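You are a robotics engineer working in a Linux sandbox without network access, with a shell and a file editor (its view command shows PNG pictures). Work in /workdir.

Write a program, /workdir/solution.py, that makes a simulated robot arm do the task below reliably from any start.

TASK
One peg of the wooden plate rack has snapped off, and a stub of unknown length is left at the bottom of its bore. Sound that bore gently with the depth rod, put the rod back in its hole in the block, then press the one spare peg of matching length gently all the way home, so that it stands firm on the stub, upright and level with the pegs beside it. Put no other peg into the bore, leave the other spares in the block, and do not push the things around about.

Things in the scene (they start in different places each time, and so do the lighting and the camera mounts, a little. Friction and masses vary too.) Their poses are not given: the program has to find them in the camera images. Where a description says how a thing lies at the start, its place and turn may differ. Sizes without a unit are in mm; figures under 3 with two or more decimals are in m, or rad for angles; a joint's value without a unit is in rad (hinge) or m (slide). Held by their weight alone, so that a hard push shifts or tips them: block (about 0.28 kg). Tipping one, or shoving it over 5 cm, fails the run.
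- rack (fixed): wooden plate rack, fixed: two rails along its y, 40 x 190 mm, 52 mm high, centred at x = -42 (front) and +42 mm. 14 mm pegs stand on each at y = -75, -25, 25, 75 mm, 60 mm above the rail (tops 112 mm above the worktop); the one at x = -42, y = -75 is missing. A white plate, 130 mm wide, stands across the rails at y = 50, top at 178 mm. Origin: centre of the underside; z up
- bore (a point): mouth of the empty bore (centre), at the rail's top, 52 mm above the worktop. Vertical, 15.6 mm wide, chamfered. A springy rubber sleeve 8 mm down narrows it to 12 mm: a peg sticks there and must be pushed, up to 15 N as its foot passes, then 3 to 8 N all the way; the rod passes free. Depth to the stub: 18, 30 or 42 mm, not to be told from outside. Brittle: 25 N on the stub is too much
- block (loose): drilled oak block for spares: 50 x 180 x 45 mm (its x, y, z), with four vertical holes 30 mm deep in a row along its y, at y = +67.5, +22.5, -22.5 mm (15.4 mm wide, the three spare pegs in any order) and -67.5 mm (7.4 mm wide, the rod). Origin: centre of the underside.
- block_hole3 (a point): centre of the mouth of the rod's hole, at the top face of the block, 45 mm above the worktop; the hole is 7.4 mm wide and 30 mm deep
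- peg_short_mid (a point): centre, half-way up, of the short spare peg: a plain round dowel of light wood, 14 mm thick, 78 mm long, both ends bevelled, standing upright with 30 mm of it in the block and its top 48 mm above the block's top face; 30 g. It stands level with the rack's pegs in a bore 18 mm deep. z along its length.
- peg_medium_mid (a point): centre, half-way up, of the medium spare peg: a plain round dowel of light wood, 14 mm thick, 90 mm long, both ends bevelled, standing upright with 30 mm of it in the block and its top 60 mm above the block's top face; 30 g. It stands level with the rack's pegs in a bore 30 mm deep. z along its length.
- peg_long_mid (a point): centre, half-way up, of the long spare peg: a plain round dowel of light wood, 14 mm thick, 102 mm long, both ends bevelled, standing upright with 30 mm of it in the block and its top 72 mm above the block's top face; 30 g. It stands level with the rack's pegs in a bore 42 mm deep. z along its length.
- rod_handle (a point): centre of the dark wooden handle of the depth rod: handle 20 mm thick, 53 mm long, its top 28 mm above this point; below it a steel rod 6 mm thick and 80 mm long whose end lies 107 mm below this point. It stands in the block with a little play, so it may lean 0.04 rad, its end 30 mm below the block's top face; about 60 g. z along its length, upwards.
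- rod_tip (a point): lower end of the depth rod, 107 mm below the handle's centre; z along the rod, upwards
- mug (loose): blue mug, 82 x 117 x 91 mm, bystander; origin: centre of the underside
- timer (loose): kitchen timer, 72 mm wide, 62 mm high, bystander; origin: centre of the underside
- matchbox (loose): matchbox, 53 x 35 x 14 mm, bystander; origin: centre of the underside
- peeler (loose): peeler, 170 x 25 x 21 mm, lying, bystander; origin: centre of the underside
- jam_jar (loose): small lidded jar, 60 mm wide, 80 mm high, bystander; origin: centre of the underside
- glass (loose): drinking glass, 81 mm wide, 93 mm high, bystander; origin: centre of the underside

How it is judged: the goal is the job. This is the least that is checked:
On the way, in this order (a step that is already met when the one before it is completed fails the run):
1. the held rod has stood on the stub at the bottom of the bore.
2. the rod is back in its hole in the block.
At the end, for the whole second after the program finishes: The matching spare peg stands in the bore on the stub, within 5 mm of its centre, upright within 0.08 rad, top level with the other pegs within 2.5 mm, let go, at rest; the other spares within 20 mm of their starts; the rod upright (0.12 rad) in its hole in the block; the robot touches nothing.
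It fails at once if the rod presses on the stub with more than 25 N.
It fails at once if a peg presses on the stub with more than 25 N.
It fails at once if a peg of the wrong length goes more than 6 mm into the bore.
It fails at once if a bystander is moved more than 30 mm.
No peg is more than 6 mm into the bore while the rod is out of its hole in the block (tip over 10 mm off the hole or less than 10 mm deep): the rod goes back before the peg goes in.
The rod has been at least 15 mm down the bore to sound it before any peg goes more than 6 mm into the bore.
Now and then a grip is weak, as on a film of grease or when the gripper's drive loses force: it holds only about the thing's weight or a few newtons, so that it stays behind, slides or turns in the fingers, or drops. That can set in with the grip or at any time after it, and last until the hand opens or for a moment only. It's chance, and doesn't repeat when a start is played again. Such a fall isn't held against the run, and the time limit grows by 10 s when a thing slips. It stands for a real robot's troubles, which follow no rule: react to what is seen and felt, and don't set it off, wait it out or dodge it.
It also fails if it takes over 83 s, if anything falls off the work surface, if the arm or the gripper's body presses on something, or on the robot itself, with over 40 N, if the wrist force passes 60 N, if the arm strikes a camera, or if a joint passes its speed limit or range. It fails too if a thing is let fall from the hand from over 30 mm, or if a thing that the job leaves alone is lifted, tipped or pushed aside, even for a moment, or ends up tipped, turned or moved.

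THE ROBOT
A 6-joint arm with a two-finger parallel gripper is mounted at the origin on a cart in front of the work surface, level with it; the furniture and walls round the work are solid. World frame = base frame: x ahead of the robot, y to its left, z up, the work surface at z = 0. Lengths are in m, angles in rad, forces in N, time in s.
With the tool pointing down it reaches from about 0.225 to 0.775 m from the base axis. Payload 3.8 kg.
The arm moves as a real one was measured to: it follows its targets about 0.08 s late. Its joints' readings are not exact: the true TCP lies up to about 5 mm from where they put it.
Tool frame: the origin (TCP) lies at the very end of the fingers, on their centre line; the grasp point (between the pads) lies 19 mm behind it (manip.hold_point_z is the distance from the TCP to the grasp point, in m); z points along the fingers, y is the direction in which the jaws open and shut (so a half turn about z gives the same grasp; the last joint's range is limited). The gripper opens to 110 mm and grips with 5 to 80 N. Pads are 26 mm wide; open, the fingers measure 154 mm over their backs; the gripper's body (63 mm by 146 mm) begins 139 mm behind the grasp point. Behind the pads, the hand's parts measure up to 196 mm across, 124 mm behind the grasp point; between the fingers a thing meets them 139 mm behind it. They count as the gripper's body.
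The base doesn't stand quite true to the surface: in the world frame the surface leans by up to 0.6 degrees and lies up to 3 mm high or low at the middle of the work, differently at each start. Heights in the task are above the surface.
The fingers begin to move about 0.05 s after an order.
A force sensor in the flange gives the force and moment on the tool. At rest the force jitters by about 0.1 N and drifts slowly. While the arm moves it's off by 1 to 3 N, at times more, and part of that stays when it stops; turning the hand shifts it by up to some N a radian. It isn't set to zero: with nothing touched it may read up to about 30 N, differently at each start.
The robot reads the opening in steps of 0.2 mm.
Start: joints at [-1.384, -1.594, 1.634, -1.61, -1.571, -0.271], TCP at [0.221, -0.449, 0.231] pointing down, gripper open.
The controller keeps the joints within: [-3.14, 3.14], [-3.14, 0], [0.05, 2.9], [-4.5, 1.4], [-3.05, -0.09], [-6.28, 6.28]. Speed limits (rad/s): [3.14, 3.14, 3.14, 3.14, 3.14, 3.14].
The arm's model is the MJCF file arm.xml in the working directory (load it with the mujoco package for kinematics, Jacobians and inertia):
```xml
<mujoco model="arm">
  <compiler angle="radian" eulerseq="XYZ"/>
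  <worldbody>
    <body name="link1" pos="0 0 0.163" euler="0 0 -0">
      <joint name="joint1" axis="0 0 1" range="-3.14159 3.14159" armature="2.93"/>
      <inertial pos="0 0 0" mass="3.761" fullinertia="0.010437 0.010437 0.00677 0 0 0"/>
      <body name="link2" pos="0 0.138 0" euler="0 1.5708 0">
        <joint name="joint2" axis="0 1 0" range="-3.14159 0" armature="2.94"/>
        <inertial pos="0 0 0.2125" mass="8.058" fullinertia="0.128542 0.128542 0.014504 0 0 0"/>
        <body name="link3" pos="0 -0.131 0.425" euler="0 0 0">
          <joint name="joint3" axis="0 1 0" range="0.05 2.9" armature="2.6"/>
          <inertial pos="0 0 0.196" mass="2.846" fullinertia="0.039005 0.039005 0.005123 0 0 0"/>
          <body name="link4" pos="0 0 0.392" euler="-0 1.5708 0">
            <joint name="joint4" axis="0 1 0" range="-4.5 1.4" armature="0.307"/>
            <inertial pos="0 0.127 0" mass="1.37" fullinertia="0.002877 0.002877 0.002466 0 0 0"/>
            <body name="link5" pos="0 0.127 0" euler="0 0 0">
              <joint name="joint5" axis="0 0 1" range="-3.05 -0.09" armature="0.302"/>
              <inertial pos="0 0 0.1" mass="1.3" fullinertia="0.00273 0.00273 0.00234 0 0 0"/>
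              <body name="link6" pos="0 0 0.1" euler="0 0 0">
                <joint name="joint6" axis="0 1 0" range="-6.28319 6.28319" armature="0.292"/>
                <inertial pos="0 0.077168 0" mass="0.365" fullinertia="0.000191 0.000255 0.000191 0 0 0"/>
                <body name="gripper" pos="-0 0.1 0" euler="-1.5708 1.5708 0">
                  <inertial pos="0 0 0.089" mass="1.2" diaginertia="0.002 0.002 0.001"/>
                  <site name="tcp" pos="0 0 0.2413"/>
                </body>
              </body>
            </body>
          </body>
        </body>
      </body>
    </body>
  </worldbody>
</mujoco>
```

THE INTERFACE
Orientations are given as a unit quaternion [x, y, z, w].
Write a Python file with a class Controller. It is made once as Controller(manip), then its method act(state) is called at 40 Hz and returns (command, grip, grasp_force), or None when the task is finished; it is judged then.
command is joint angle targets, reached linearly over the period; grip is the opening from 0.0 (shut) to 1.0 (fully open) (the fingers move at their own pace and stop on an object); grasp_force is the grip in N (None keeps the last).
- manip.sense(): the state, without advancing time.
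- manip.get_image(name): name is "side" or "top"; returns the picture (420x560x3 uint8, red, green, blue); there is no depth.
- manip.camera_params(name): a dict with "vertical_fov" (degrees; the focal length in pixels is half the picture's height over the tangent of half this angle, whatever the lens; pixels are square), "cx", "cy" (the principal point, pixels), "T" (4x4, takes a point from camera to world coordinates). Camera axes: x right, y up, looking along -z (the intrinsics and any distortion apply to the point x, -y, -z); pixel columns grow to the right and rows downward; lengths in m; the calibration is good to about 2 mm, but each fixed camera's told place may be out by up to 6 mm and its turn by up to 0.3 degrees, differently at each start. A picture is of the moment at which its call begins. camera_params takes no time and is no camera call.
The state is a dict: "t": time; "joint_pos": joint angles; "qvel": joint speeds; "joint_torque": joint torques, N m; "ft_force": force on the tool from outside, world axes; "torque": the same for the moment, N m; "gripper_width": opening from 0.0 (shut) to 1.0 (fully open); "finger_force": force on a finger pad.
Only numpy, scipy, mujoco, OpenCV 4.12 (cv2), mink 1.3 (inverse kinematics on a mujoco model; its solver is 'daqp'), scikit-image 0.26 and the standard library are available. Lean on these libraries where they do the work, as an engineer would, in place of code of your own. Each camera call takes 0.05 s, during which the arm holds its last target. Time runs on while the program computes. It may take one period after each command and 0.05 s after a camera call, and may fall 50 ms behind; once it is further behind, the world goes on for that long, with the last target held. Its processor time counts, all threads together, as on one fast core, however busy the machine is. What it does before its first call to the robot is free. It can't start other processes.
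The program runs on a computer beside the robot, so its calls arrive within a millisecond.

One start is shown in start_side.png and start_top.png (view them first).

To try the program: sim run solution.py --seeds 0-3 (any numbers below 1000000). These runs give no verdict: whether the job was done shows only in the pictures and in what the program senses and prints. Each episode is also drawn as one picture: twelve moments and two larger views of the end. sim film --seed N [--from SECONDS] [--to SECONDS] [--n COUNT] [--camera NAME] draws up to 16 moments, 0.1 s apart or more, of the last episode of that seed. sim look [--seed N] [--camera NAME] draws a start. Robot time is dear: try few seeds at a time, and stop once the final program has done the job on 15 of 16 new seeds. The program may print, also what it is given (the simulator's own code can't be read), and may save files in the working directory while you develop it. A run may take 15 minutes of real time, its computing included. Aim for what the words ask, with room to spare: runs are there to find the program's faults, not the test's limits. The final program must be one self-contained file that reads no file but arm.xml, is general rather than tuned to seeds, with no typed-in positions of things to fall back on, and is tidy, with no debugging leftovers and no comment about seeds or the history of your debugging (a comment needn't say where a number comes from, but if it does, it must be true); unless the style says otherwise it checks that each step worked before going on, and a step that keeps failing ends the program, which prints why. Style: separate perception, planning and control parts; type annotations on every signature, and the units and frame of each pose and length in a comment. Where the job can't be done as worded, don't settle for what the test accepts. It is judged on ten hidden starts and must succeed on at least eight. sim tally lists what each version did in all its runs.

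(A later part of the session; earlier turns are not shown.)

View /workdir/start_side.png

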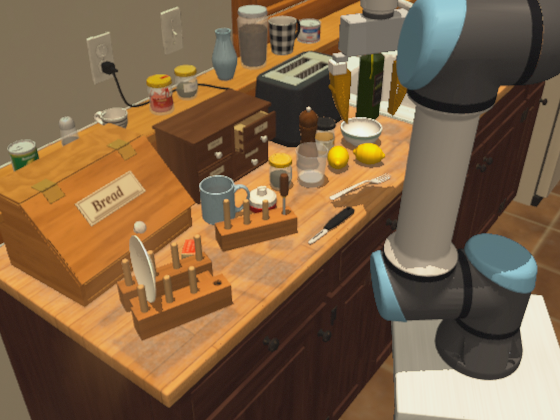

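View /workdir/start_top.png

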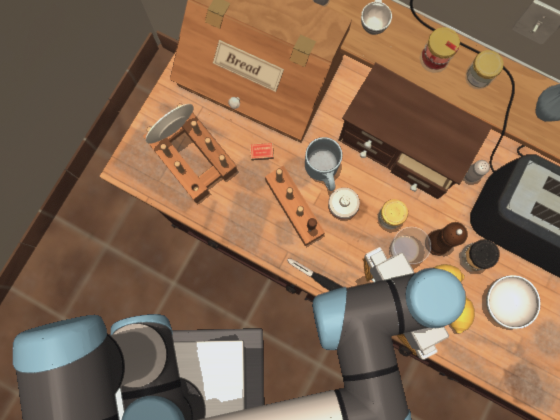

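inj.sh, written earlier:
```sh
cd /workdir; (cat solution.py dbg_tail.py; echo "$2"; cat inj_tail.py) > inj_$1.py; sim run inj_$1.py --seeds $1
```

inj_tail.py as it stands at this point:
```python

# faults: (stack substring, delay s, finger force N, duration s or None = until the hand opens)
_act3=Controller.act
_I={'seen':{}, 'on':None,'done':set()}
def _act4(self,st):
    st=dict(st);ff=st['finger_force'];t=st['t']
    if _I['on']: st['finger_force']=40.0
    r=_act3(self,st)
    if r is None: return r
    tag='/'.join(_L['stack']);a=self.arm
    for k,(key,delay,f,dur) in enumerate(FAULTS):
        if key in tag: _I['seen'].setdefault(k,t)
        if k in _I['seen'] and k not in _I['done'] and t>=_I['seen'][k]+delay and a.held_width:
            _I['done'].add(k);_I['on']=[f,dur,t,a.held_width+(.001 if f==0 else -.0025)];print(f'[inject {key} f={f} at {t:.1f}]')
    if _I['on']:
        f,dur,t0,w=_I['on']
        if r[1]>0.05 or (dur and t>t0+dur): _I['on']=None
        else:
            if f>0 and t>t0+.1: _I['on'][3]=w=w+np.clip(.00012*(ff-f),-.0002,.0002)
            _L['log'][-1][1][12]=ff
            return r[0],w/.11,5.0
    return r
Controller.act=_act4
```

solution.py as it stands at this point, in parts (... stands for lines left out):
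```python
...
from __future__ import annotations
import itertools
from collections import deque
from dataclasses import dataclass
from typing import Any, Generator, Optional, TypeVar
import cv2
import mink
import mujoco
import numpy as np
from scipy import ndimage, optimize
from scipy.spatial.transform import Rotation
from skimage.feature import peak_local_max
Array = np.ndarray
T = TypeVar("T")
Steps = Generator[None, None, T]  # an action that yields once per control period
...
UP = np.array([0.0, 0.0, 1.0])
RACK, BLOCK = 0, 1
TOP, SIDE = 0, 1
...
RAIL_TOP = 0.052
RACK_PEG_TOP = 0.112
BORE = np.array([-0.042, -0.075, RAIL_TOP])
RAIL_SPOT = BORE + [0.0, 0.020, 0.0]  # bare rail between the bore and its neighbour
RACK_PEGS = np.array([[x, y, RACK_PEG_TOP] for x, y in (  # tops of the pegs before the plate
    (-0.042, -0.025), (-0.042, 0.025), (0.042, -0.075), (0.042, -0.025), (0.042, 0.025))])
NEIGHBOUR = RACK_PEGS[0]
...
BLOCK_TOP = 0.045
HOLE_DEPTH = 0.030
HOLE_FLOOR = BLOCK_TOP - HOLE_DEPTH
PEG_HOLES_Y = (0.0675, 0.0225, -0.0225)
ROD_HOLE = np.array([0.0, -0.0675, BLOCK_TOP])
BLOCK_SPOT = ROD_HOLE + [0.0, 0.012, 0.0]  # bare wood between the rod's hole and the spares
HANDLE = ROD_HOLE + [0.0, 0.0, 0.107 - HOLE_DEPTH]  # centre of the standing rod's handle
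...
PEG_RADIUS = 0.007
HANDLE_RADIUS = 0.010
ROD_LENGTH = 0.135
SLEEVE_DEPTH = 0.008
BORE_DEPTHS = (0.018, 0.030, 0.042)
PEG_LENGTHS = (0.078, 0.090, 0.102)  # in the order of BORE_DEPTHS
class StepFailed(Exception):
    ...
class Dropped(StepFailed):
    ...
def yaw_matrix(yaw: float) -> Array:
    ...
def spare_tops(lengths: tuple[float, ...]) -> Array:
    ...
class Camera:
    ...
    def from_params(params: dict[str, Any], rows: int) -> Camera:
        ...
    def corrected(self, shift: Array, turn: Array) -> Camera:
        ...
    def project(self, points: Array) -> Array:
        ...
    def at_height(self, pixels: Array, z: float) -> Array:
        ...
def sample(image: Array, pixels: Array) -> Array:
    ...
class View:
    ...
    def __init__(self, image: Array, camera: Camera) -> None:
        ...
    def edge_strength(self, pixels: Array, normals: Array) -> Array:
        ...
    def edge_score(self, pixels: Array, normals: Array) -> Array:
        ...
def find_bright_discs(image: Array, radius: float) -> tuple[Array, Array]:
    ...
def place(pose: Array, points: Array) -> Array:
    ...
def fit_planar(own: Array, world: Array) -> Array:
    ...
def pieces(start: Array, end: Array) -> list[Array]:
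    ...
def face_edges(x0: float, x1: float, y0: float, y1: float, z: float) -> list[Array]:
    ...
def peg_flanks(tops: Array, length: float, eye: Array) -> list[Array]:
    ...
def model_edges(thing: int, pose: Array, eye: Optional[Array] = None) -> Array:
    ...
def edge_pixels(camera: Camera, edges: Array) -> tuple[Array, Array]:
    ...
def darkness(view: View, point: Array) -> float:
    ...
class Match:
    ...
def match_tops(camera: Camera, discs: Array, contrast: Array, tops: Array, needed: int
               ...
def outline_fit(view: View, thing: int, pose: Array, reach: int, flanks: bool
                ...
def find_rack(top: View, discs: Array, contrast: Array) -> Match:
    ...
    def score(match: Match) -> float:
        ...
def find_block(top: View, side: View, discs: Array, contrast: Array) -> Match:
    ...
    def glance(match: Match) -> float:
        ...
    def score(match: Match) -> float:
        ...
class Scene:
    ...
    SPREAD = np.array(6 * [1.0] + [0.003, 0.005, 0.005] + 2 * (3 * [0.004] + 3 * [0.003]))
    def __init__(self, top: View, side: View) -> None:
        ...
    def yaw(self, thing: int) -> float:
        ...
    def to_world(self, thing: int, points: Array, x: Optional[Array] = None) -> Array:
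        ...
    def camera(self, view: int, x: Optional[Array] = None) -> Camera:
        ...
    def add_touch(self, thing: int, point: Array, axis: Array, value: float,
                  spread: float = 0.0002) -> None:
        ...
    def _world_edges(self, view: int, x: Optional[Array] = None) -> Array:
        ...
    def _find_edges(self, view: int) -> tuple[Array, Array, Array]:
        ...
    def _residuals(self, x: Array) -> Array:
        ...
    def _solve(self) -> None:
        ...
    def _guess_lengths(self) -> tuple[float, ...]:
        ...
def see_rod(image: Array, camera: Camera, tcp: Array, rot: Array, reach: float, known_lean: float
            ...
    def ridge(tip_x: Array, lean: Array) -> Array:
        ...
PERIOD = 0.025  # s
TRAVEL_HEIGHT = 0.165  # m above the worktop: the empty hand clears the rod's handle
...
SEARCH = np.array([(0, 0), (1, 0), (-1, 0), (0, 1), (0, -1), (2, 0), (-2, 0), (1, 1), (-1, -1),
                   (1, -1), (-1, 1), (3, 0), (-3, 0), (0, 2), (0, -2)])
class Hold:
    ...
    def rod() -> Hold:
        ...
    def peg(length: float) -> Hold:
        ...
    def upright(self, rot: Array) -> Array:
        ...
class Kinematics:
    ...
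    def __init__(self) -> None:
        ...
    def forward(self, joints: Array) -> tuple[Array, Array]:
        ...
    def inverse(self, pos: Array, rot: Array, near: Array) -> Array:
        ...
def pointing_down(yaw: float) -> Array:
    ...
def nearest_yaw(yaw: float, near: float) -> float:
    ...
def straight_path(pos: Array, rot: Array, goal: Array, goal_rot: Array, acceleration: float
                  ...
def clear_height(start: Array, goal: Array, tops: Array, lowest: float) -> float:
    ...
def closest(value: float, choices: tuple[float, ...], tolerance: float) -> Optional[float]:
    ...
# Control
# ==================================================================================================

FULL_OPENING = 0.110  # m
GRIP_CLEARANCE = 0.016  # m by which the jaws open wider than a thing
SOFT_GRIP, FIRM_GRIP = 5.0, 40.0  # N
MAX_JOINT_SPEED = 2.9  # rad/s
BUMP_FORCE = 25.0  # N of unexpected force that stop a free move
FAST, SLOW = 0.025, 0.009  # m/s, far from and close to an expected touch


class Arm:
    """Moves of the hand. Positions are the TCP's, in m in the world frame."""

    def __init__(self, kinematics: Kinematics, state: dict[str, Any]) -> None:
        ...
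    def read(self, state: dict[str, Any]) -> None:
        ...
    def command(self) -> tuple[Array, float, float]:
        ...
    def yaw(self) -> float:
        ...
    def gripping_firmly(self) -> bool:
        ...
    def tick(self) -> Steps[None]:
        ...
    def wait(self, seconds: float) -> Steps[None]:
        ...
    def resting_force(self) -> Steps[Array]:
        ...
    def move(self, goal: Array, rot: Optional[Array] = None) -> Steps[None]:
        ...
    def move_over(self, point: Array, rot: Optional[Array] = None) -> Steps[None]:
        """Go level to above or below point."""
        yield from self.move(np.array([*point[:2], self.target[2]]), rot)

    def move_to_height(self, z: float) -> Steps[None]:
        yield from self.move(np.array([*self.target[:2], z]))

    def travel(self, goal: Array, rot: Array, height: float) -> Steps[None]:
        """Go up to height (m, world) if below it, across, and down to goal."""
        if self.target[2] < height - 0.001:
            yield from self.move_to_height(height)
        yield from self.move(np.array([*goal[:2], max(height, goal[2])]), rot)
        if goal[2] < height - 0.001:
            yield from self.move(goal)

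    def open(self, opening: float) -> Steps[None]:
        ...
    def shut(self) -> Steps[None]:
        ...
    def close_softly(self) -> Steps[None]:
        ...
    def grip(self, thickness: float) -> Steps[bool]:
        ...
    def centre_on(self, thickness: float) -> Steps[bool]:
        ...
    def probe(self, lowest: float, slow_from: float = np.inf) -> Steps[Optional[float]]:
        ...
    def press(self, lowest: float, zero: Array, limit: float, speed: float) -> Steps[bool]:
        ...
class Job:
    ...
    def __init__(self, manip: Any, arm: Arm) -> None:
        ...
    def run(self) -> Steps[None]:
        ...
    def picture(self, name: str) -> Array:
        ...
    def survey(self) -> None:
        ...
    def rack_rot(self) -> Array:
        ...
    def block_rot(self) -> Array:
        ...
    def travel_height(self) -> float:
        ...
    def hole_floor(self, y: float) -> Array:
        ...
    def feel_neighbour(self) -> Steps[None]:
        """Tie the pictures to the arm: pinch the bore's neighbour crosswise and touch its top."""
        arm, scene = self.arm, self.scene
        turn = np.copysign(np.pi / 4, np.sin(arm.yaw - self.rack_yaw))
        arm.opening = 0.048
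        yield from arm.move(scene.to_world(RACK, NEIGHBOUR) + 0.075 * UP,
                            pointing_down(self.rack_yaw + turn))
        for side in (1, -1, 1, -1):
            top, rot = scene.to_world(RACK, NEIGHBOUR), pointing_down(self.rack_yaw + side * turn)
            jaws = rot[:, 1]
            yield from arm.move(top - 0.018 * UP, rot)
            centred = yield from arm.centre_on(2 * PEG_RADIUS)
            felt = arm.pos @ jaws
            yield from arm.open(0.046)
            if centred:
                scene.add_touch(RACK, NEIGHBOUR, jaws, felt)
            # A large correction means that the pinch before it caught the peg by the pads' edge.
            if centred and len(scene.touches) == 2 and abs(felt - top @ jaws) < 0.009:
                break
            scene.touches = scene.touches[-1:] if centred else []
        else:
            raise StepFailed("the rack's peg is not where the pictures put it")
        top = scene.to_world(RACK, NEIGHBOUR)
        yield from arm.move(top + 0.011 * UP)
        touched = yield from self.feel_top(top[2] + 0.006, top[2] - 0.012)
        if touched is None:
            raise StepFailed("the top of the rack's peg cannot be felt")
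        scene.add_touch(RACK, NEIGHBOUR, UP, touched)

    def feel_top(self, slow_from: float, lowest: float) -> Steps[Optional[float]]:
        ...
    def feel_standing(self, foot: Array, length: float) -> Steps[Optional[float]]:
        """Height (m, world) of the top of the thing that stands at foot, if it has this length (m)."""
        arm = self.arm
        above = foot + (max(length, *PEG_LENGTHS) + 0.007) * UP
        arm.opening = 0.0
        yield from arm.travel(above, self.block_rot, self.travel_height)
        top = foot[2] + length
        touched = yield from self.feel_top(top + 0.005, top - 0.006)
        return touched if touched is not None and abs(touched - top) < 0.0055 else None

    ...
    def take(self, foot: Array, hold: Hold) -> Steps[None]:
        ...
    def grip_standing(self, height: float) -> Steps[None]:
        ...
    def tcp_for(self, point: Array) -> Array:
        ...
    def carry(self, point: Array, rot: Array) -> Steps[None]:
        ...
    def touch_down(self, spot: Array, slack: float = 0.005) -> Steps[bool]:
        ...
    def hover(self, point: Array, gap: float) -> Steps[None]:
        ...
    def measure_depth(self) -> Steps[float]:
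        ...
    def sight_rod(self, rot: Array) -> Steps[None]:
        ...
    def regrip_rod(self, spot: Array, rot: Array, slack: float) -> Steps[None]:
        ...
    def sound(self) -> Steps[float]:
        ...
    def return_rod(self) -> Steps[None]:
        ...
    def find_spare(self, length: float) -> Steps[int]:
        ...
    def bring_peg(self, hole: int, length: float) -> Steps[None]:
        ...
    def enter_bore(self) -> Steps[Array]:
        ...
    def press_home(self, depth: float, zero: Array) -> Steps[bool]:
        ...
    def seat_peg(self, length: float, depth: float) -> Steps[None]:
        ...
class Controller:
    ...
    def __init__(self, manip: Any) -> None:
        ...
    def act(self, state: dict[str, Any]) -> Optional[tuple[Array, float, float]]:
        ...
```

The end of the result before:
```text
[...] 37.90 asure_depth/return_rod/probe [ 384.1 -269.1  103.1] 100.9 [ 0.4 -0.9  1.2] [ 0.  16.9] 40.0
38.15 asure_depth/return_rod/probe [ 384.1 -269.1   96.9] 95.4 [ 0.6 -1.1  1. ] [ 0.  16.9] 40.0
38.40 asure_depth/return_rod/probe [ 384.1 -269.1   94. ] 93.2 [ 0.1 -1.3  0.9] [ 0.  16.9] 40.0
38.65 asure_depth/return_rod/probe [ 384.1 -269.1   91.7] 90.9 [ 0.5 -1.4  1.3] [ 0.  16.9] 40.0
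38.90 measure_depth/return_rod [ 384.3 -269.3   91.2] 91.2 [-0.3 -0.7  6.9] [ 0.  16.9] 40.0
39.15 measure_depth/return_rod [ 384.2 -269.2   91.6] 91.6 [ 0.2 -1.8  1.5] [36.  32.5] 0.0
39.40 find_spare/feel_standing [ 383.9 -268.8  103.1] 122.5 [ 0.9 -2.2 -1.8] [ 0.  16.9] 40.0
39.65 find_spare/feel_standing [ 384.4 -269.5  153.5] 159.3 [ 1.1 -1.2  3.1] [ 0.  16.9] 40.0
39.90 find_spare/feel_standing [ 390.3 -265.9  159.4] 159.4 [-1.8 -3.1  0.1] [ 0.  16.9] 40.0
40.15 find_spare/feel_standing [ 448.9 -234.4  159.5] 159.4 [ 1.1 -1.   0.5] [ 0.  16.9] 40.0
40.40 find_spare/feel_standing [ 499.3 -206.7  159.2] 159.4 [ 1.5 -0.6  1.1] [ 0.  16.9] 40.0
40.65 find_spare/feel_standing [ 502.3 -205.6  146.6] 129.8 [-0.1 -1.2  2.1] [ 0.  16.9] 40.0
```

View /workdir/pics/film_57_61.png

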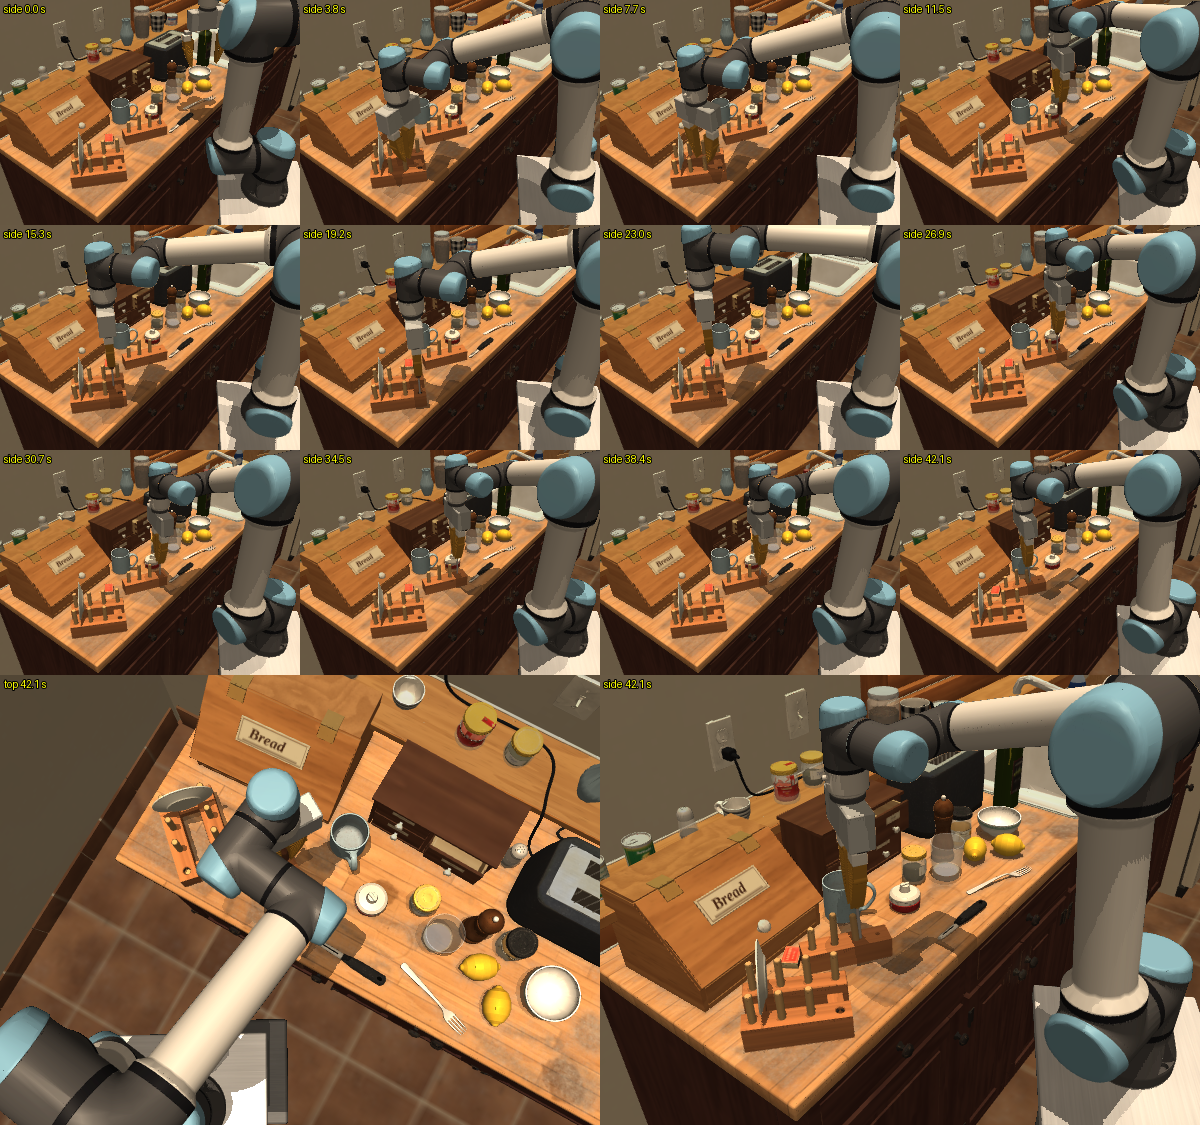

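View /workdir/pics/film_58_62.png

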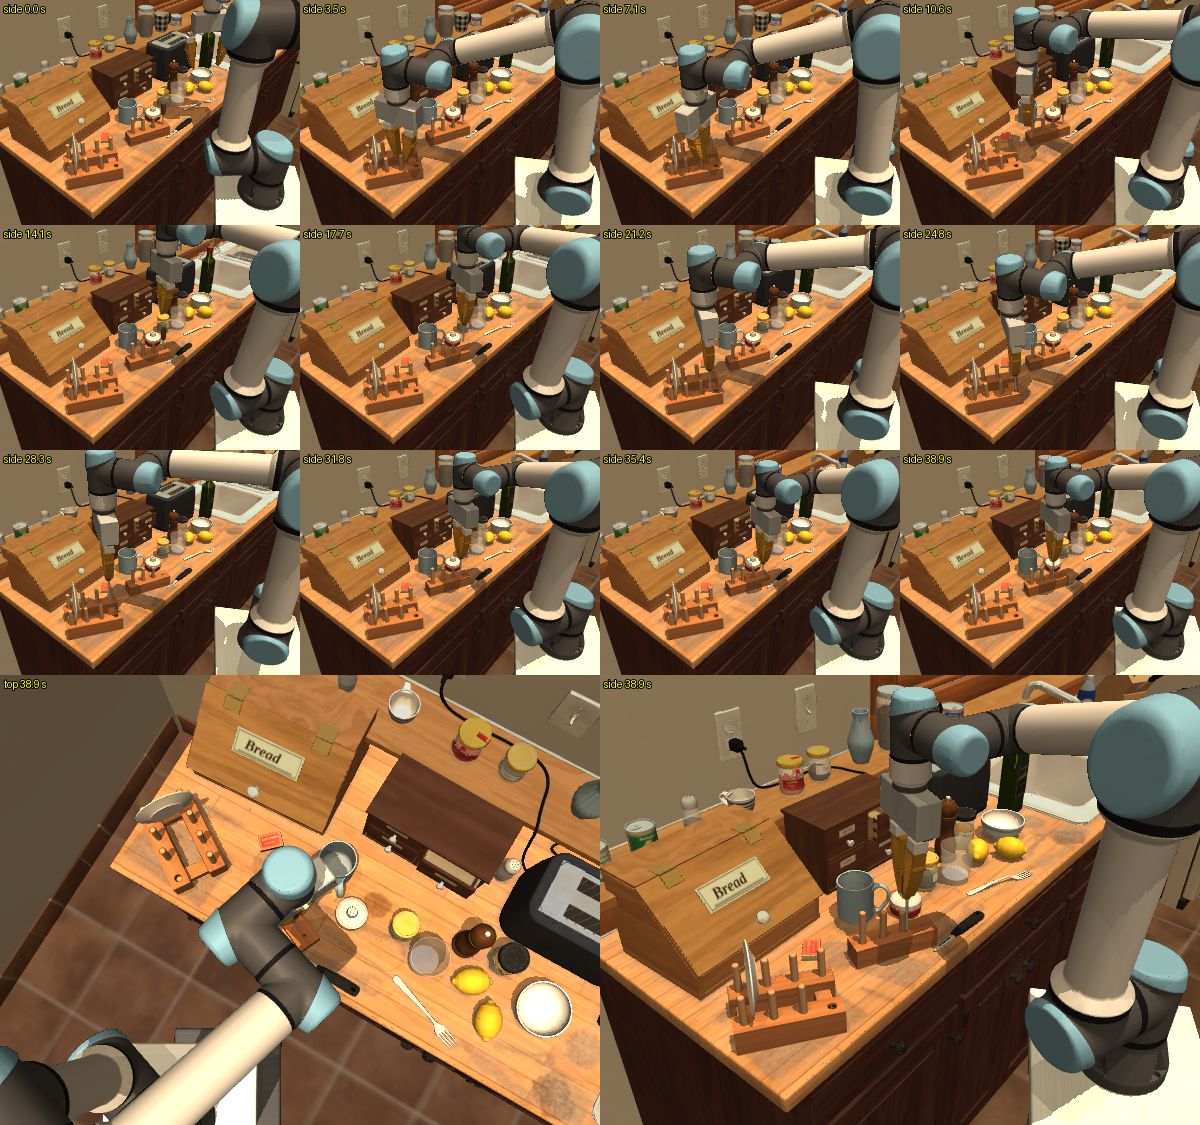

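```bash
cd /workdir; python - <<'E'
s=open('solution.py').read()
def rep(a,b):
    global s
    assert s.count(a)==1,(a,s.count(a)); s=s.replace(a,b)
rep('''        arm.opening = 0.0
        yield from arm.travel(above''','''        yield from arm.rise_to(self.travel_height)
        arm.opening = 0.0
        yield from arm.travel(above''')
rep('''        if self.target[2] < height - 0.001:
            yield from self.move_to_height(height)
''','''        yield from self.rise_to(height)
''')
rep('''    def travel(self''','''    def rise_to(self, z: float) -> Steps[None]:
        if self.target[2] < z - 0.001:
            yield from self.move_to_height(z)

    def travel(self''')
rep("BUMP_FORCE = 25.0","BUMP_FORCE = 20.0")
open('solution.py','w').write(s)
s=open('inj_tail.py').read()
s=s.replace("(.001 if f==0 else -.0025)","(.001 if f==0 else -.0018)").replace("if r[1]>0.05 or","if r[1]>0.05 or not a.held_width or")
s=s.replace("if f>0 and t>t0+.1: _I['on'][3]=w=w+np.clip(.00012*(ff-f),-.0002,.0002)","if f>0 and t>t0+.1: _I['on'][3]=w=w+np.clip(.00003*(ff-f),-.0001,.0001)")
open('inj_tail.py','w').write(s)
E
sh inj.sh 60 "FAULTS=[('sound/touch_down',0.0,0.5,None),('press_home',0.3,1.2,None)]" &
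sleep 1; sh inj.sh 62 "FAULTS=[('bring_peg/carry',0.1,0,0.9),('bring_peg/touch_down',0.0,0.35,None)]"; wait;  for k in 573_238 574_226; do echo == $k; tail -n +8 data/r_$k.txt | grep -v hover | cut -c1-190; done
```

```text
seed 62: ran (57.22 s, 0.19 s of it while the program computed)
  peaks (forces smoothed over 0.04 s; joint_speed as a share of its limit): {'wrist_N': 10.81, 'joint_speed': 0.69}
  printed:
    key 574_226
    [inject bring_peg/carry f=0 at 36.5]
    The peg has left the fingers.
    [inject bring_peg/touch_down f=0.35 at 44.5]
    The peg slides in the fingers; gripping again.
    Done: the bore is 18 mm deep, and the 78 mm peg stands level with its neighbour.
seed 62 drawn, picture: /workdir/pics/film_60_62.png
1 run
seed 60: ran (72.2 s, 0.23 s of it while the program computed)
  peaks (forces smoothed over 0.04 s; joint_speed as a share of its limit): {'wrist_N': 12.74, 'joint_speed': 0.69}
  printed:
    key 573_238
    [inject sound/touch_down f=0.5 at 15.4]
    The rod slides in the fingers; gripping again.
    [inject press_home f=1.2 at 55.7]
    The peg stands 32.6 mm proud; pressing again.
    Done: the bore is 42 mm deep, and the 102 mm peg stands level with its neighbour.
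seed 60 drawn, picture: /workdir/pics/film_59_60.png
1 run
== 573_238
10.9-12.4 measure_depth/take/grip_standing(104.4) -> None d=[ 0.    0.   58.65] w=16.9 tip=[ 0.  0. 92.] lean 0.00
9.6-12.4 measure_depth/take([ 385.95 -281.1    12.38],Hold(thickness=0.02, overlap=0) -> None d=[-277.49   97.53   58.65] w=16.9 tip=[ 0.  0. 92.] lean 0.00
12.4-15.4 measure_depth/sound/carry([501.57 -40.15  49.83],.) -> None d=[ 237.46 -122.62  -73.  ] w=16.9 tip=[ 0.  0. 92.] lean 0.00
15.6-18.2 measure_depth/sound/touch_down/probe(136.8,145.8) -> None d=[ 0.  0. 40.] w=19.6 tip=
15.4-18.2 measure_depth/sound/touch_down([501.57 -40.15  49.83]) -> False d=[ 0.  0. 40.] w=19.6 tip=[-0.   -0.   87.06] lean 0.00
   see_rod (-1.37, 0.023)
18.8-18.9 measure_depth/sound/sight_rod(.) -> None d=[0. 0. 0.] w=19.6 tip=[-1.37 -0.   87.06] lean 0.00
19.1-24.6 measure_depth/sound/probe(90.9) -> None d=[ 0.  0. 48.] w=19.6 tip=
24.8-25.0 measure_depth/sound/regrip_rod/grip(20.0) -> True d=[0. 0. 0.] w=16.9 tip=
25.0-25.2 measure_depth/sound/regrip_rod/probe(88.9) -> 90.7 d=[0.   0.   0.56] w=16.9 tip=
   see_rod (-1.32, 0.044)
25.9-26.1 measure_depth/sound/regrip_rod/sight_rod(.) -> None d=[0. 0. 0.] w=16.9 tip=[-1.32 -0.   87.06] lean 0.00
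26.5-27.8 measure_depth/sound/regrip_rod/touch_down/probe(101.9,140.9) -> 132.7 d=[ 0.    0.   12.61] w=16.9 tip=
26.1-27.8 measure_depth/sound/regrip_rod/touch_down([501.57 -40.15  49.83],35.0) -> True d=[19.94 -0.   12.61] w=16.9 tip=[-1.32 -0.   82.85] lean 0.00
24.6-27.8 measure_depth/sound/regrip_rod([501.57 -40.15  49.83],.,30.0) -> None d=[ 19.94  -0.   -41.42] w=16.9 tip=[-1.32 -0.   82.85] lean 0.00
   see_rod (-1.7, 0.043)
28.4-28.6 measure_depth/sound/sight_rod(.) -> None d=[0. 0. 0.] w=16.9 tip=[-1.7  -0.   82.85] lean 0.00
28.8-33.9 measure_depth/sound/probe(86.6) -> 90.7 d=[ 0.   0.  44.4] w=16.9 tip=
34.9-35.6 measure_depth/sound/touch_down/probe(127.7,136.7) -> 132.8 d=[0.  0.  5.3] w=16.9 tip=
34.5-35.6 measure_depth/sound/touch_down([501.57 -40.15  49.83]) -> True d=[20.  -0.   5.3] w=16.9 tip=[-1.7  -0.   82.92] lean 0.00
12.4-35.6 measure_depth/sound() -> 42.0 d=[ 239.16 -122.62  -28.52] w=16.9 tip=[-1.7  -0.   82.92] lean 0.00
35.6-38.5 measure_depth/return_rod/carry([ 394.8  -273.06   42.4 ],.) -> None d=[-235.75  100.18  -27.97] w=15.6 tip=[-1.7  -0.   82.92] lean 0.00
38.6-40.1 measure_depth/return_rod/touch_down/probe(120.3,129.3) -> 130.0 d=[ 0.    0.   30.68] w=15.6 tip=
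38.5-40.1 measure_depth/return_rod/touch_down([ 394.8  -273.06   42.4 ]) -> True d=[ 0.    0.   30.68] w=15.6 tip=[-1.7  -0.   87.64] lean 0.00
   see_rod (-2.5, 0.04)
40.6-40.8 measure_depth/return_rod/sight_rod(.) -> None d=[0. 0. 0.] w=15.6 tip=[-2.5  -0.   87.64] lean 0.00
41.0-41.5 measure_depth/return_rod/probe(124.0) -> 130.1 d=[0.   0.   2.35] w=15.6 tip=
41.8-42.2 measure_depth/return_rod/probe(124.0) -> 130.1 d=[0.   0.   2.33] w=15.6 tip=
42.5-43.5 measure_depth/return_rod/probe(124.0) -> None d=[0. 0. 8.] w=15.6 tip=
43.5-45.1 measure_depth/return_rod/probe(97.0,105.0) -> 100.2 d=[ 0.    0.   24.18] w=15.6 tip=
35.6-45.4 measure_depth/return_rod() -> None d=[-248.05  100.18   31.82] w=33.7 tip=[-2.5  -0.   87.64] lean 0.00
9.1-45.4 measure_depth() -> 42.0 d=[-276.14   97.55   14.33] w=33.7 tip=[-2.5  -0.   87.64] lean 0.00
47.1-47.9 find_spare/feel_standing/feel_top/probe(108.6,119.6) -> 114.2 d=[0.   0.   7.35] w=0.4 tip=
47.0-48.0 find_spare/feel_standing/feel_top(119.6,108.6) -> 114.2 d=[0.   0.   2.35] w=0.4 tip=[-2.5  -0.   87.64] lean 0.00
45.4-48.0 find_spare/feel_standing([ 485.77 -190.21   12.59],102.0) -> 114.2 d=[133.65  -0.02 -18.7 ] w=0.4 tip=[-2.5  -0.   87.64] lean 0.00
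45.4-48.0 find_spare(102.0) -> 0 d=[133.65  -0.02 -18.7 ] w=0.4 tip=[-2.5  -0.   87.64] lean 0.00
49.1-49.3 bring_peg/take/grip_standing/grip(14.0) -> True d=[0. 0. 0.] w=8.9 tip=
49.3-49.6 bring_peg/take/grip_standing/probe(77.3) -> 79.1 d=[0.   0.   0.53] w=8.9 tip=
48.1-49.6 bring_peg/take/grip_standing(79.3) -> None d=[ 0.   0.  40.5] w=8.9 tip=[ 0.  0. 67.] lean 0.00
48.0-49.6 bring_peg/take([ 485.85 -190.07   12.27],Hold(thickness=0.014, overlap=) -> None d=[ 0.15 -0.05 40.5 ] w=8.9 tip=[ 0.  0. 67.] lean 0.00
49.6-51.3 bring_peg/carry([501.59 -40.06  49.76],.) -> None d=[ 102.96 -110.23  -65.02] w=8.9 tip=[ 0.  0. 67.] lean 0.00
51.5-53.1 bring_peg/touch_down/probe(111.8,120.8) -> 116.5 d=[ 0.    0.   27.71] w=8.9 tip=
51.3-53.1 bring_peg/touch_down([501.59 -40.06  49.76]) -> True d=[ 0.    0.   27.71] w=8.9 tip=[-0.   -0.   66.69] lean 0.00
48.0-53.1 bring_peg(0,102.0) -> None d=[ 103.1  -110.29    3.19] w=8.9 tip=[-0.   -0.   66.69] lean 0.00
53.9-55.4 seat_peg/enter_bore/press(111.4,.,7.0,9.0) -> True d=[ 0.   -0.05  7.98] w=8.9 tip=
53.1-55.4 seat_peg/enter_bore() -> . d=[-20.    -0.04   5.14] w=8.9 tip=[-0.   -0.   66.69] lean 0.00
55.4-56.3 seat_peg/press_home/press(103.4,.,19.0,9.0) -> True d=[-0.01 -0.03  8.55] w=13.3 tip=
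56.3-59.3 seat_peg/press_home/press(76.4,.,16.0,9.0) -> True d=[-0.09 -0.21 26.78] w=13.3 tip=
59.3-60.5 seat_peg/press_home/press(72.4,.,13.0,3.0) -> True d=[-0.07 -0.16  3.6 ] w=13.3 tip=
55.4-60.5 seat_peg/press_home(42.0,.) -> False d=[-0.08 -0.23 38.53] w=13.3 tip=[-0.   -0.   66.69] lean 0.00
61.5-62.2 seat_peg/feel_top/probe(104.7,113.7) -> 142.3 d=[ 0.    0.   13.39] w=0.4 tip=
61.2-62.3 seat_peg/feel_top(113.7,104.7) -> 142.3 d=[0.   0.   8.39] w=0.4 tip=[-0.   -0.   66.69] lean 0.00
63.6-63.9 seat_peg/grip(14.0) -> True d=[0. 0. 0.] w=8.9 tip=
63.9-64.4 seat_peg/press_home/press(103.7,.,19.0,9.0) -> True d=[0.   0.   4.73] w=8.9 tip=
64.4-67.4 seat_peg/press_home/press(76.7,.,16.0,9.0) -> True d=[-0.01 -0.01 26.93] w=8.9 tip=
67.4-68.5 seat_peg/press_home/press(72.7,.,13.0,3.0) -> False d=[-0.19 -0.32  2.57] w=8.9 tip=
63.9-68.5 seat_peg/press_home(42.0,.) -> True d=[ 0.22  0.35 33.31] w=8.9 tip=[ 0.  0. 67.] lean 0.00
69.4-70.1 seat_peg/feel_top/probe(104.7,113.7) -> 109.6 d=[0.   0.   8.09] w=0.4 tip=
69.1-70.2 seat_peg/feel_top(113.7,104.7) -> 109.6 d=[0.   0.   3.09] w=0.4 tip=[ 0.  0. 67.] lean 0.00
53.1-70.2 seat_peg(102.0,42.0) -> None d=[-19.86   0.08   1.44] w=0.4 tip=[ 0.  0. 67.] lean 0.00
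== 574_226
11.4-12.8 measure_depth/take/grip_standing(105.3) -> None d=[ 0.   -0.   58.15] w=16.9 tip=[ 0.  0. 92.] lean 0.00
9.9-12.8 measure_depth/take([ 369.92 -264.4    13.3 ],Hold(thickness=0.02, overlap=0) -> None d=[-316.51  138.39   58.15] w=16.9 tip=[ 0.  0. 92.] lean 0.00
12.8-15.9 measure_depth/sound/carry([516.64  20.5   48.4 ],.) -> None d=[ 258.14 -189.9   -70.64] w=16.9 tip=[ 0.  0. 92.] lean 0.00
16.0-18.0 measure_depth/sound/touch_down/probe(135.4,144.4) -> 139.7 d=[ 0.   -0.   36.08] w=16.9 tip=
15.9-18.0 measure_depth/sound/touch_down([516.64  20.5   48.4 ]) -> True d=[ 0.   -0.   36.08] w=16.9 tip=[-0.    0.   91.32] lean 0.00
   see_rod (-0.91, 0.001)
18.6-18.8 measure_depth/sound/sight_rod(.) -> None d=[0. 0. 0.] w=16.9 tip=[-0.91  0.   91.32] lean 0.00
19.0-21.5 measure_depth/sound/probe(93.8) -> 121.9 d=[ 0.   -0.   20.36] w=16.9 tip=
22.3-23.0 measure_depth/sound/touch_down/probe(134.7,143.7) -> 139.7 d=[ 0.   -0.    5.49] w=16.9 tip=
21.9-23.0 measure_depth/sound/touch_down([516.64  20.5   48.4 ]) -> True d=[20.    0.01  5.49] w=16.9 tip=[-0.91  0.   91.33] lean 0.00
12.8-23.0 measure_depth/sound() -> 18.0 d=[ 259.04 -189.9   -34.56] w=16.9 tip=[-0.91  0.   91.33] lean 0.00
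23.0-25.9 measure_depth/return_rod/carry([ 379.71 -257.17   43.23],.) -> None d=[-274.43  143.15  -30.23] w=16.9 tip=[-0.91  0.   91.33] lean 0.00
26.1-27.9 measure_depth/return_rod/touch_down/probe(129.6,138.6) -> 135.2 d=[ 0.   -0.   34.77] w=16.9 tip=
25.9-27.9 measure_depth/return_rod/touch_down([ 379.71 -257.17   43.23]) -> True d=[ 0.   -0.   34.77] w=16.9 tip=[-0.91  0.   91.95] lean 0.00
   see_rod (-0.99, -0.0)
28.4-28.6 measure_depth/return_rod/sight_rod(.) -> None d=[0. 0. 0.] w=16.9 tip=[-0.99  0.   91.95] lean 0.00
28.8-29.8 measure_depth/return_rod/probe(129.3) -> None d=[ 0. -0.  8.] w=16.9 tip=
29.8-31.4 measure_depth/return_rod/probe(102.3,110.3) -> 105.2 d=[ 0.   -0.   24.44] w=16.9 tip=
23.0-31.7 measure_depth/return_rod() -> None d=[-286.34  143.15   33.82] w=33.9 tip=[-0.99  0.   91.95] lean 0.00
9.4-31.7 measure_depth() -> 18.0 d=[-315.35  138.33    7.72] w=33.9 tip=[-0.99  0.   91.95] lean 0.00
33.1-34.7 find_spare/feel_standing/feel_top/probe(85.0,96.0) -> 91.6 d=[ 0.   -0.   30.44] w=0.4 tip=
33.0-34.9 find_spare/feel_standing/feel_top(96.0,85.0) -> 91.6 d=[ 0.   -0.   25.44] w=0.4 tip=[-0.99  0.   91.95] lean 0.00
31.7-34.9 find_spare/feel_standing([ 406.24 -237.84   13.05],78.0) -> 91.6 d=[43.84  0.06  8.91] w=0.4 tip=[-0.99  0.   91.95] lean 0.00
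31.7-34.9 find_spare(78.0) -> 2 d=[43.84  0.06  8.91] w=0.4 tip=[-0.99  0.   91.95] lean 0.00
35.9-36.2 bring_peg/take/grip_standing/grip(14.0) -> True d=[0. 0. 0.] w=10.8 tip=
36.2-36.4 bring_peg/take/grip_standing/probe(54.6) -> 56.5 d=[ 0.   -0.    0.51] w=10.8 tip=
35.0-36.4 bring_peg/take/grip_standing(56.6) -> None d=[ 0.   -0.   40.53] w=10.8 tip=[ 0.  0. 43.] lean 0.00
34.9-36.4 bring_peg/take([ 406.06 -237.9    13.59],Hold(thickness=0.014, overlap=) -> None d=[-0.18 -0.06 40.53] w=10.8 tip=[ 0.  0. 43.] lean 0.00
36.4-37.6 bring_peg/carry raised Dropped('the held thing has left the fingers')
38.9-40.6 bring_peg/feel_standing/feel_top/probe(85.6,96.6) -> 91.7 d=[ 0.  -0.  30.9] w=0.4 tip=
38.9-40.8 bring_peg/feel_standing/feel_top(96.6,85.6) -> 91.7 d=[ 0.  -0.  25.9] w=0.4 tip=[ 0.  0. 43.] lean 0.00
37.6-40.8 bring_peg/feel_standing([ 406.06 -237.9    13.59],78.0) -> 91.7 d=[-48.67  28.89  21.91] w=0.4 tip=[ 0.  0. 43.] lean 0.00
41.8-42.1 bring_peg/take/grip_standing/grip(14.0) -> True d=[0. 0. 0.] w=10.8 tip=
42.1-42.3 bring_peg/take/grip_standing/probe(54.6) -> 56.5 d=[ 0.   -0.    0.51] w=10.8 tip=
40.9-42.3 bring_peg/take/grip_standing(56.6) -> None d=[ 0.  -0.  40.6] w=10.8 tip=[ 0.  0. 43.] lean 0.00
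40.8-42.3 bring_peg/take([ 406.06 -237.9    13.59],Hold(thickness=0.014, overlap=) -> None d=[ 0.  -0.  40.6] w=10.8 tip=[ 0.  0. 43.] lean 0.00
42.3-44.5 bring_peg/carry([516.58  20.42  48.46],.) -> None d=[ 213.89 -182.19  -62.52] w=10.8 tip=[ 0.  0. 43.] lean 0.00
44.6-46.7 bring_peg/touch_down/probe(86.5,95.5) -> None d=[ 0.   -0.   32.13] w=13.5 tip=
44.5-46.7 bring_peg/touch_down([516.58  20.42  48.46]) -> False d=[ 0.   -0.   32.13] w=13.5 tip=[-0.    0.   38.05] lean 0.00
47.7-47.9 bring_peg/grip_standing/grip(14.0) -> True d=[0. 0. 0.] w=10.8 tip=
47.9-48.2 bring_peg/grip_standing/probe(89.5) -> 91.3 d=[ 0.   -0.    0.52] w=10.8 tip=
46.9-48.2 bring_peg/grip_standing(91.5) -> None d=[-0.    0.   -4.13] w=10.8 tip=[ 0.  0. 43.] lean 0.00
34.9-48.2 bring_peg(2,78.0) -> None d=[ 213.7  -182.22    5.66] w=10.8 tip=[ 0.  0. 43.] lean 0.00
48.9-50.4 seat_peg/enter_bore/press(86.6,.,7.0,9.0) -> True d=[ 0.   -0.    7.89] w=10.8 tip=
48.2-50.4 seat_peg/enter_bore() -> . d=[-20.    -0.01   4.73] w=10.8 tip=[ 0.  0. 43.] lean 0.00
50.4-51.4 seat_peg/press_home/press(78.6,.,19.0,9.0) -> True d=[-0.01  0.01  8.78] w=10.8 tip=
51.4-51.7 seat_peg/press_home/press(75.6,.,16.0,9.0) -> True d=[-0.02  0.03  2.97] w=10.8 tip=
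51.7-52.9 seat_peg/press_home/press(71.6,.,13.0,3.0) -> True d=[-0.04  0.02  3.45] w=9.2 tip=
50.4-52.9 seat_peg/press_home(18.0,.) -> False d=[ 0.16  0.27 14.62] w=9.2 tip=[ 0.  0. 43.] lean 0.00
53.8-55.1 seat_peg/feel_top/probe(103.6,112.6) -> 108.5 d=[ 0.   -0.   22.07] w=0.4 tip=
53.5-55.3 seat_peg/feel_top(112.6,103.6) -> 108.5 d=[ 0.   -0.   17.07] w=0.4 tip=[ 0.  0. 43.] lean 0.00
48.2-55.3 seat_peg(78.0,18.0) -> None d=[-19.84   0.26 -22.58] w=0.4 tip=[ 0.  0. 43.] lean 0.00
```

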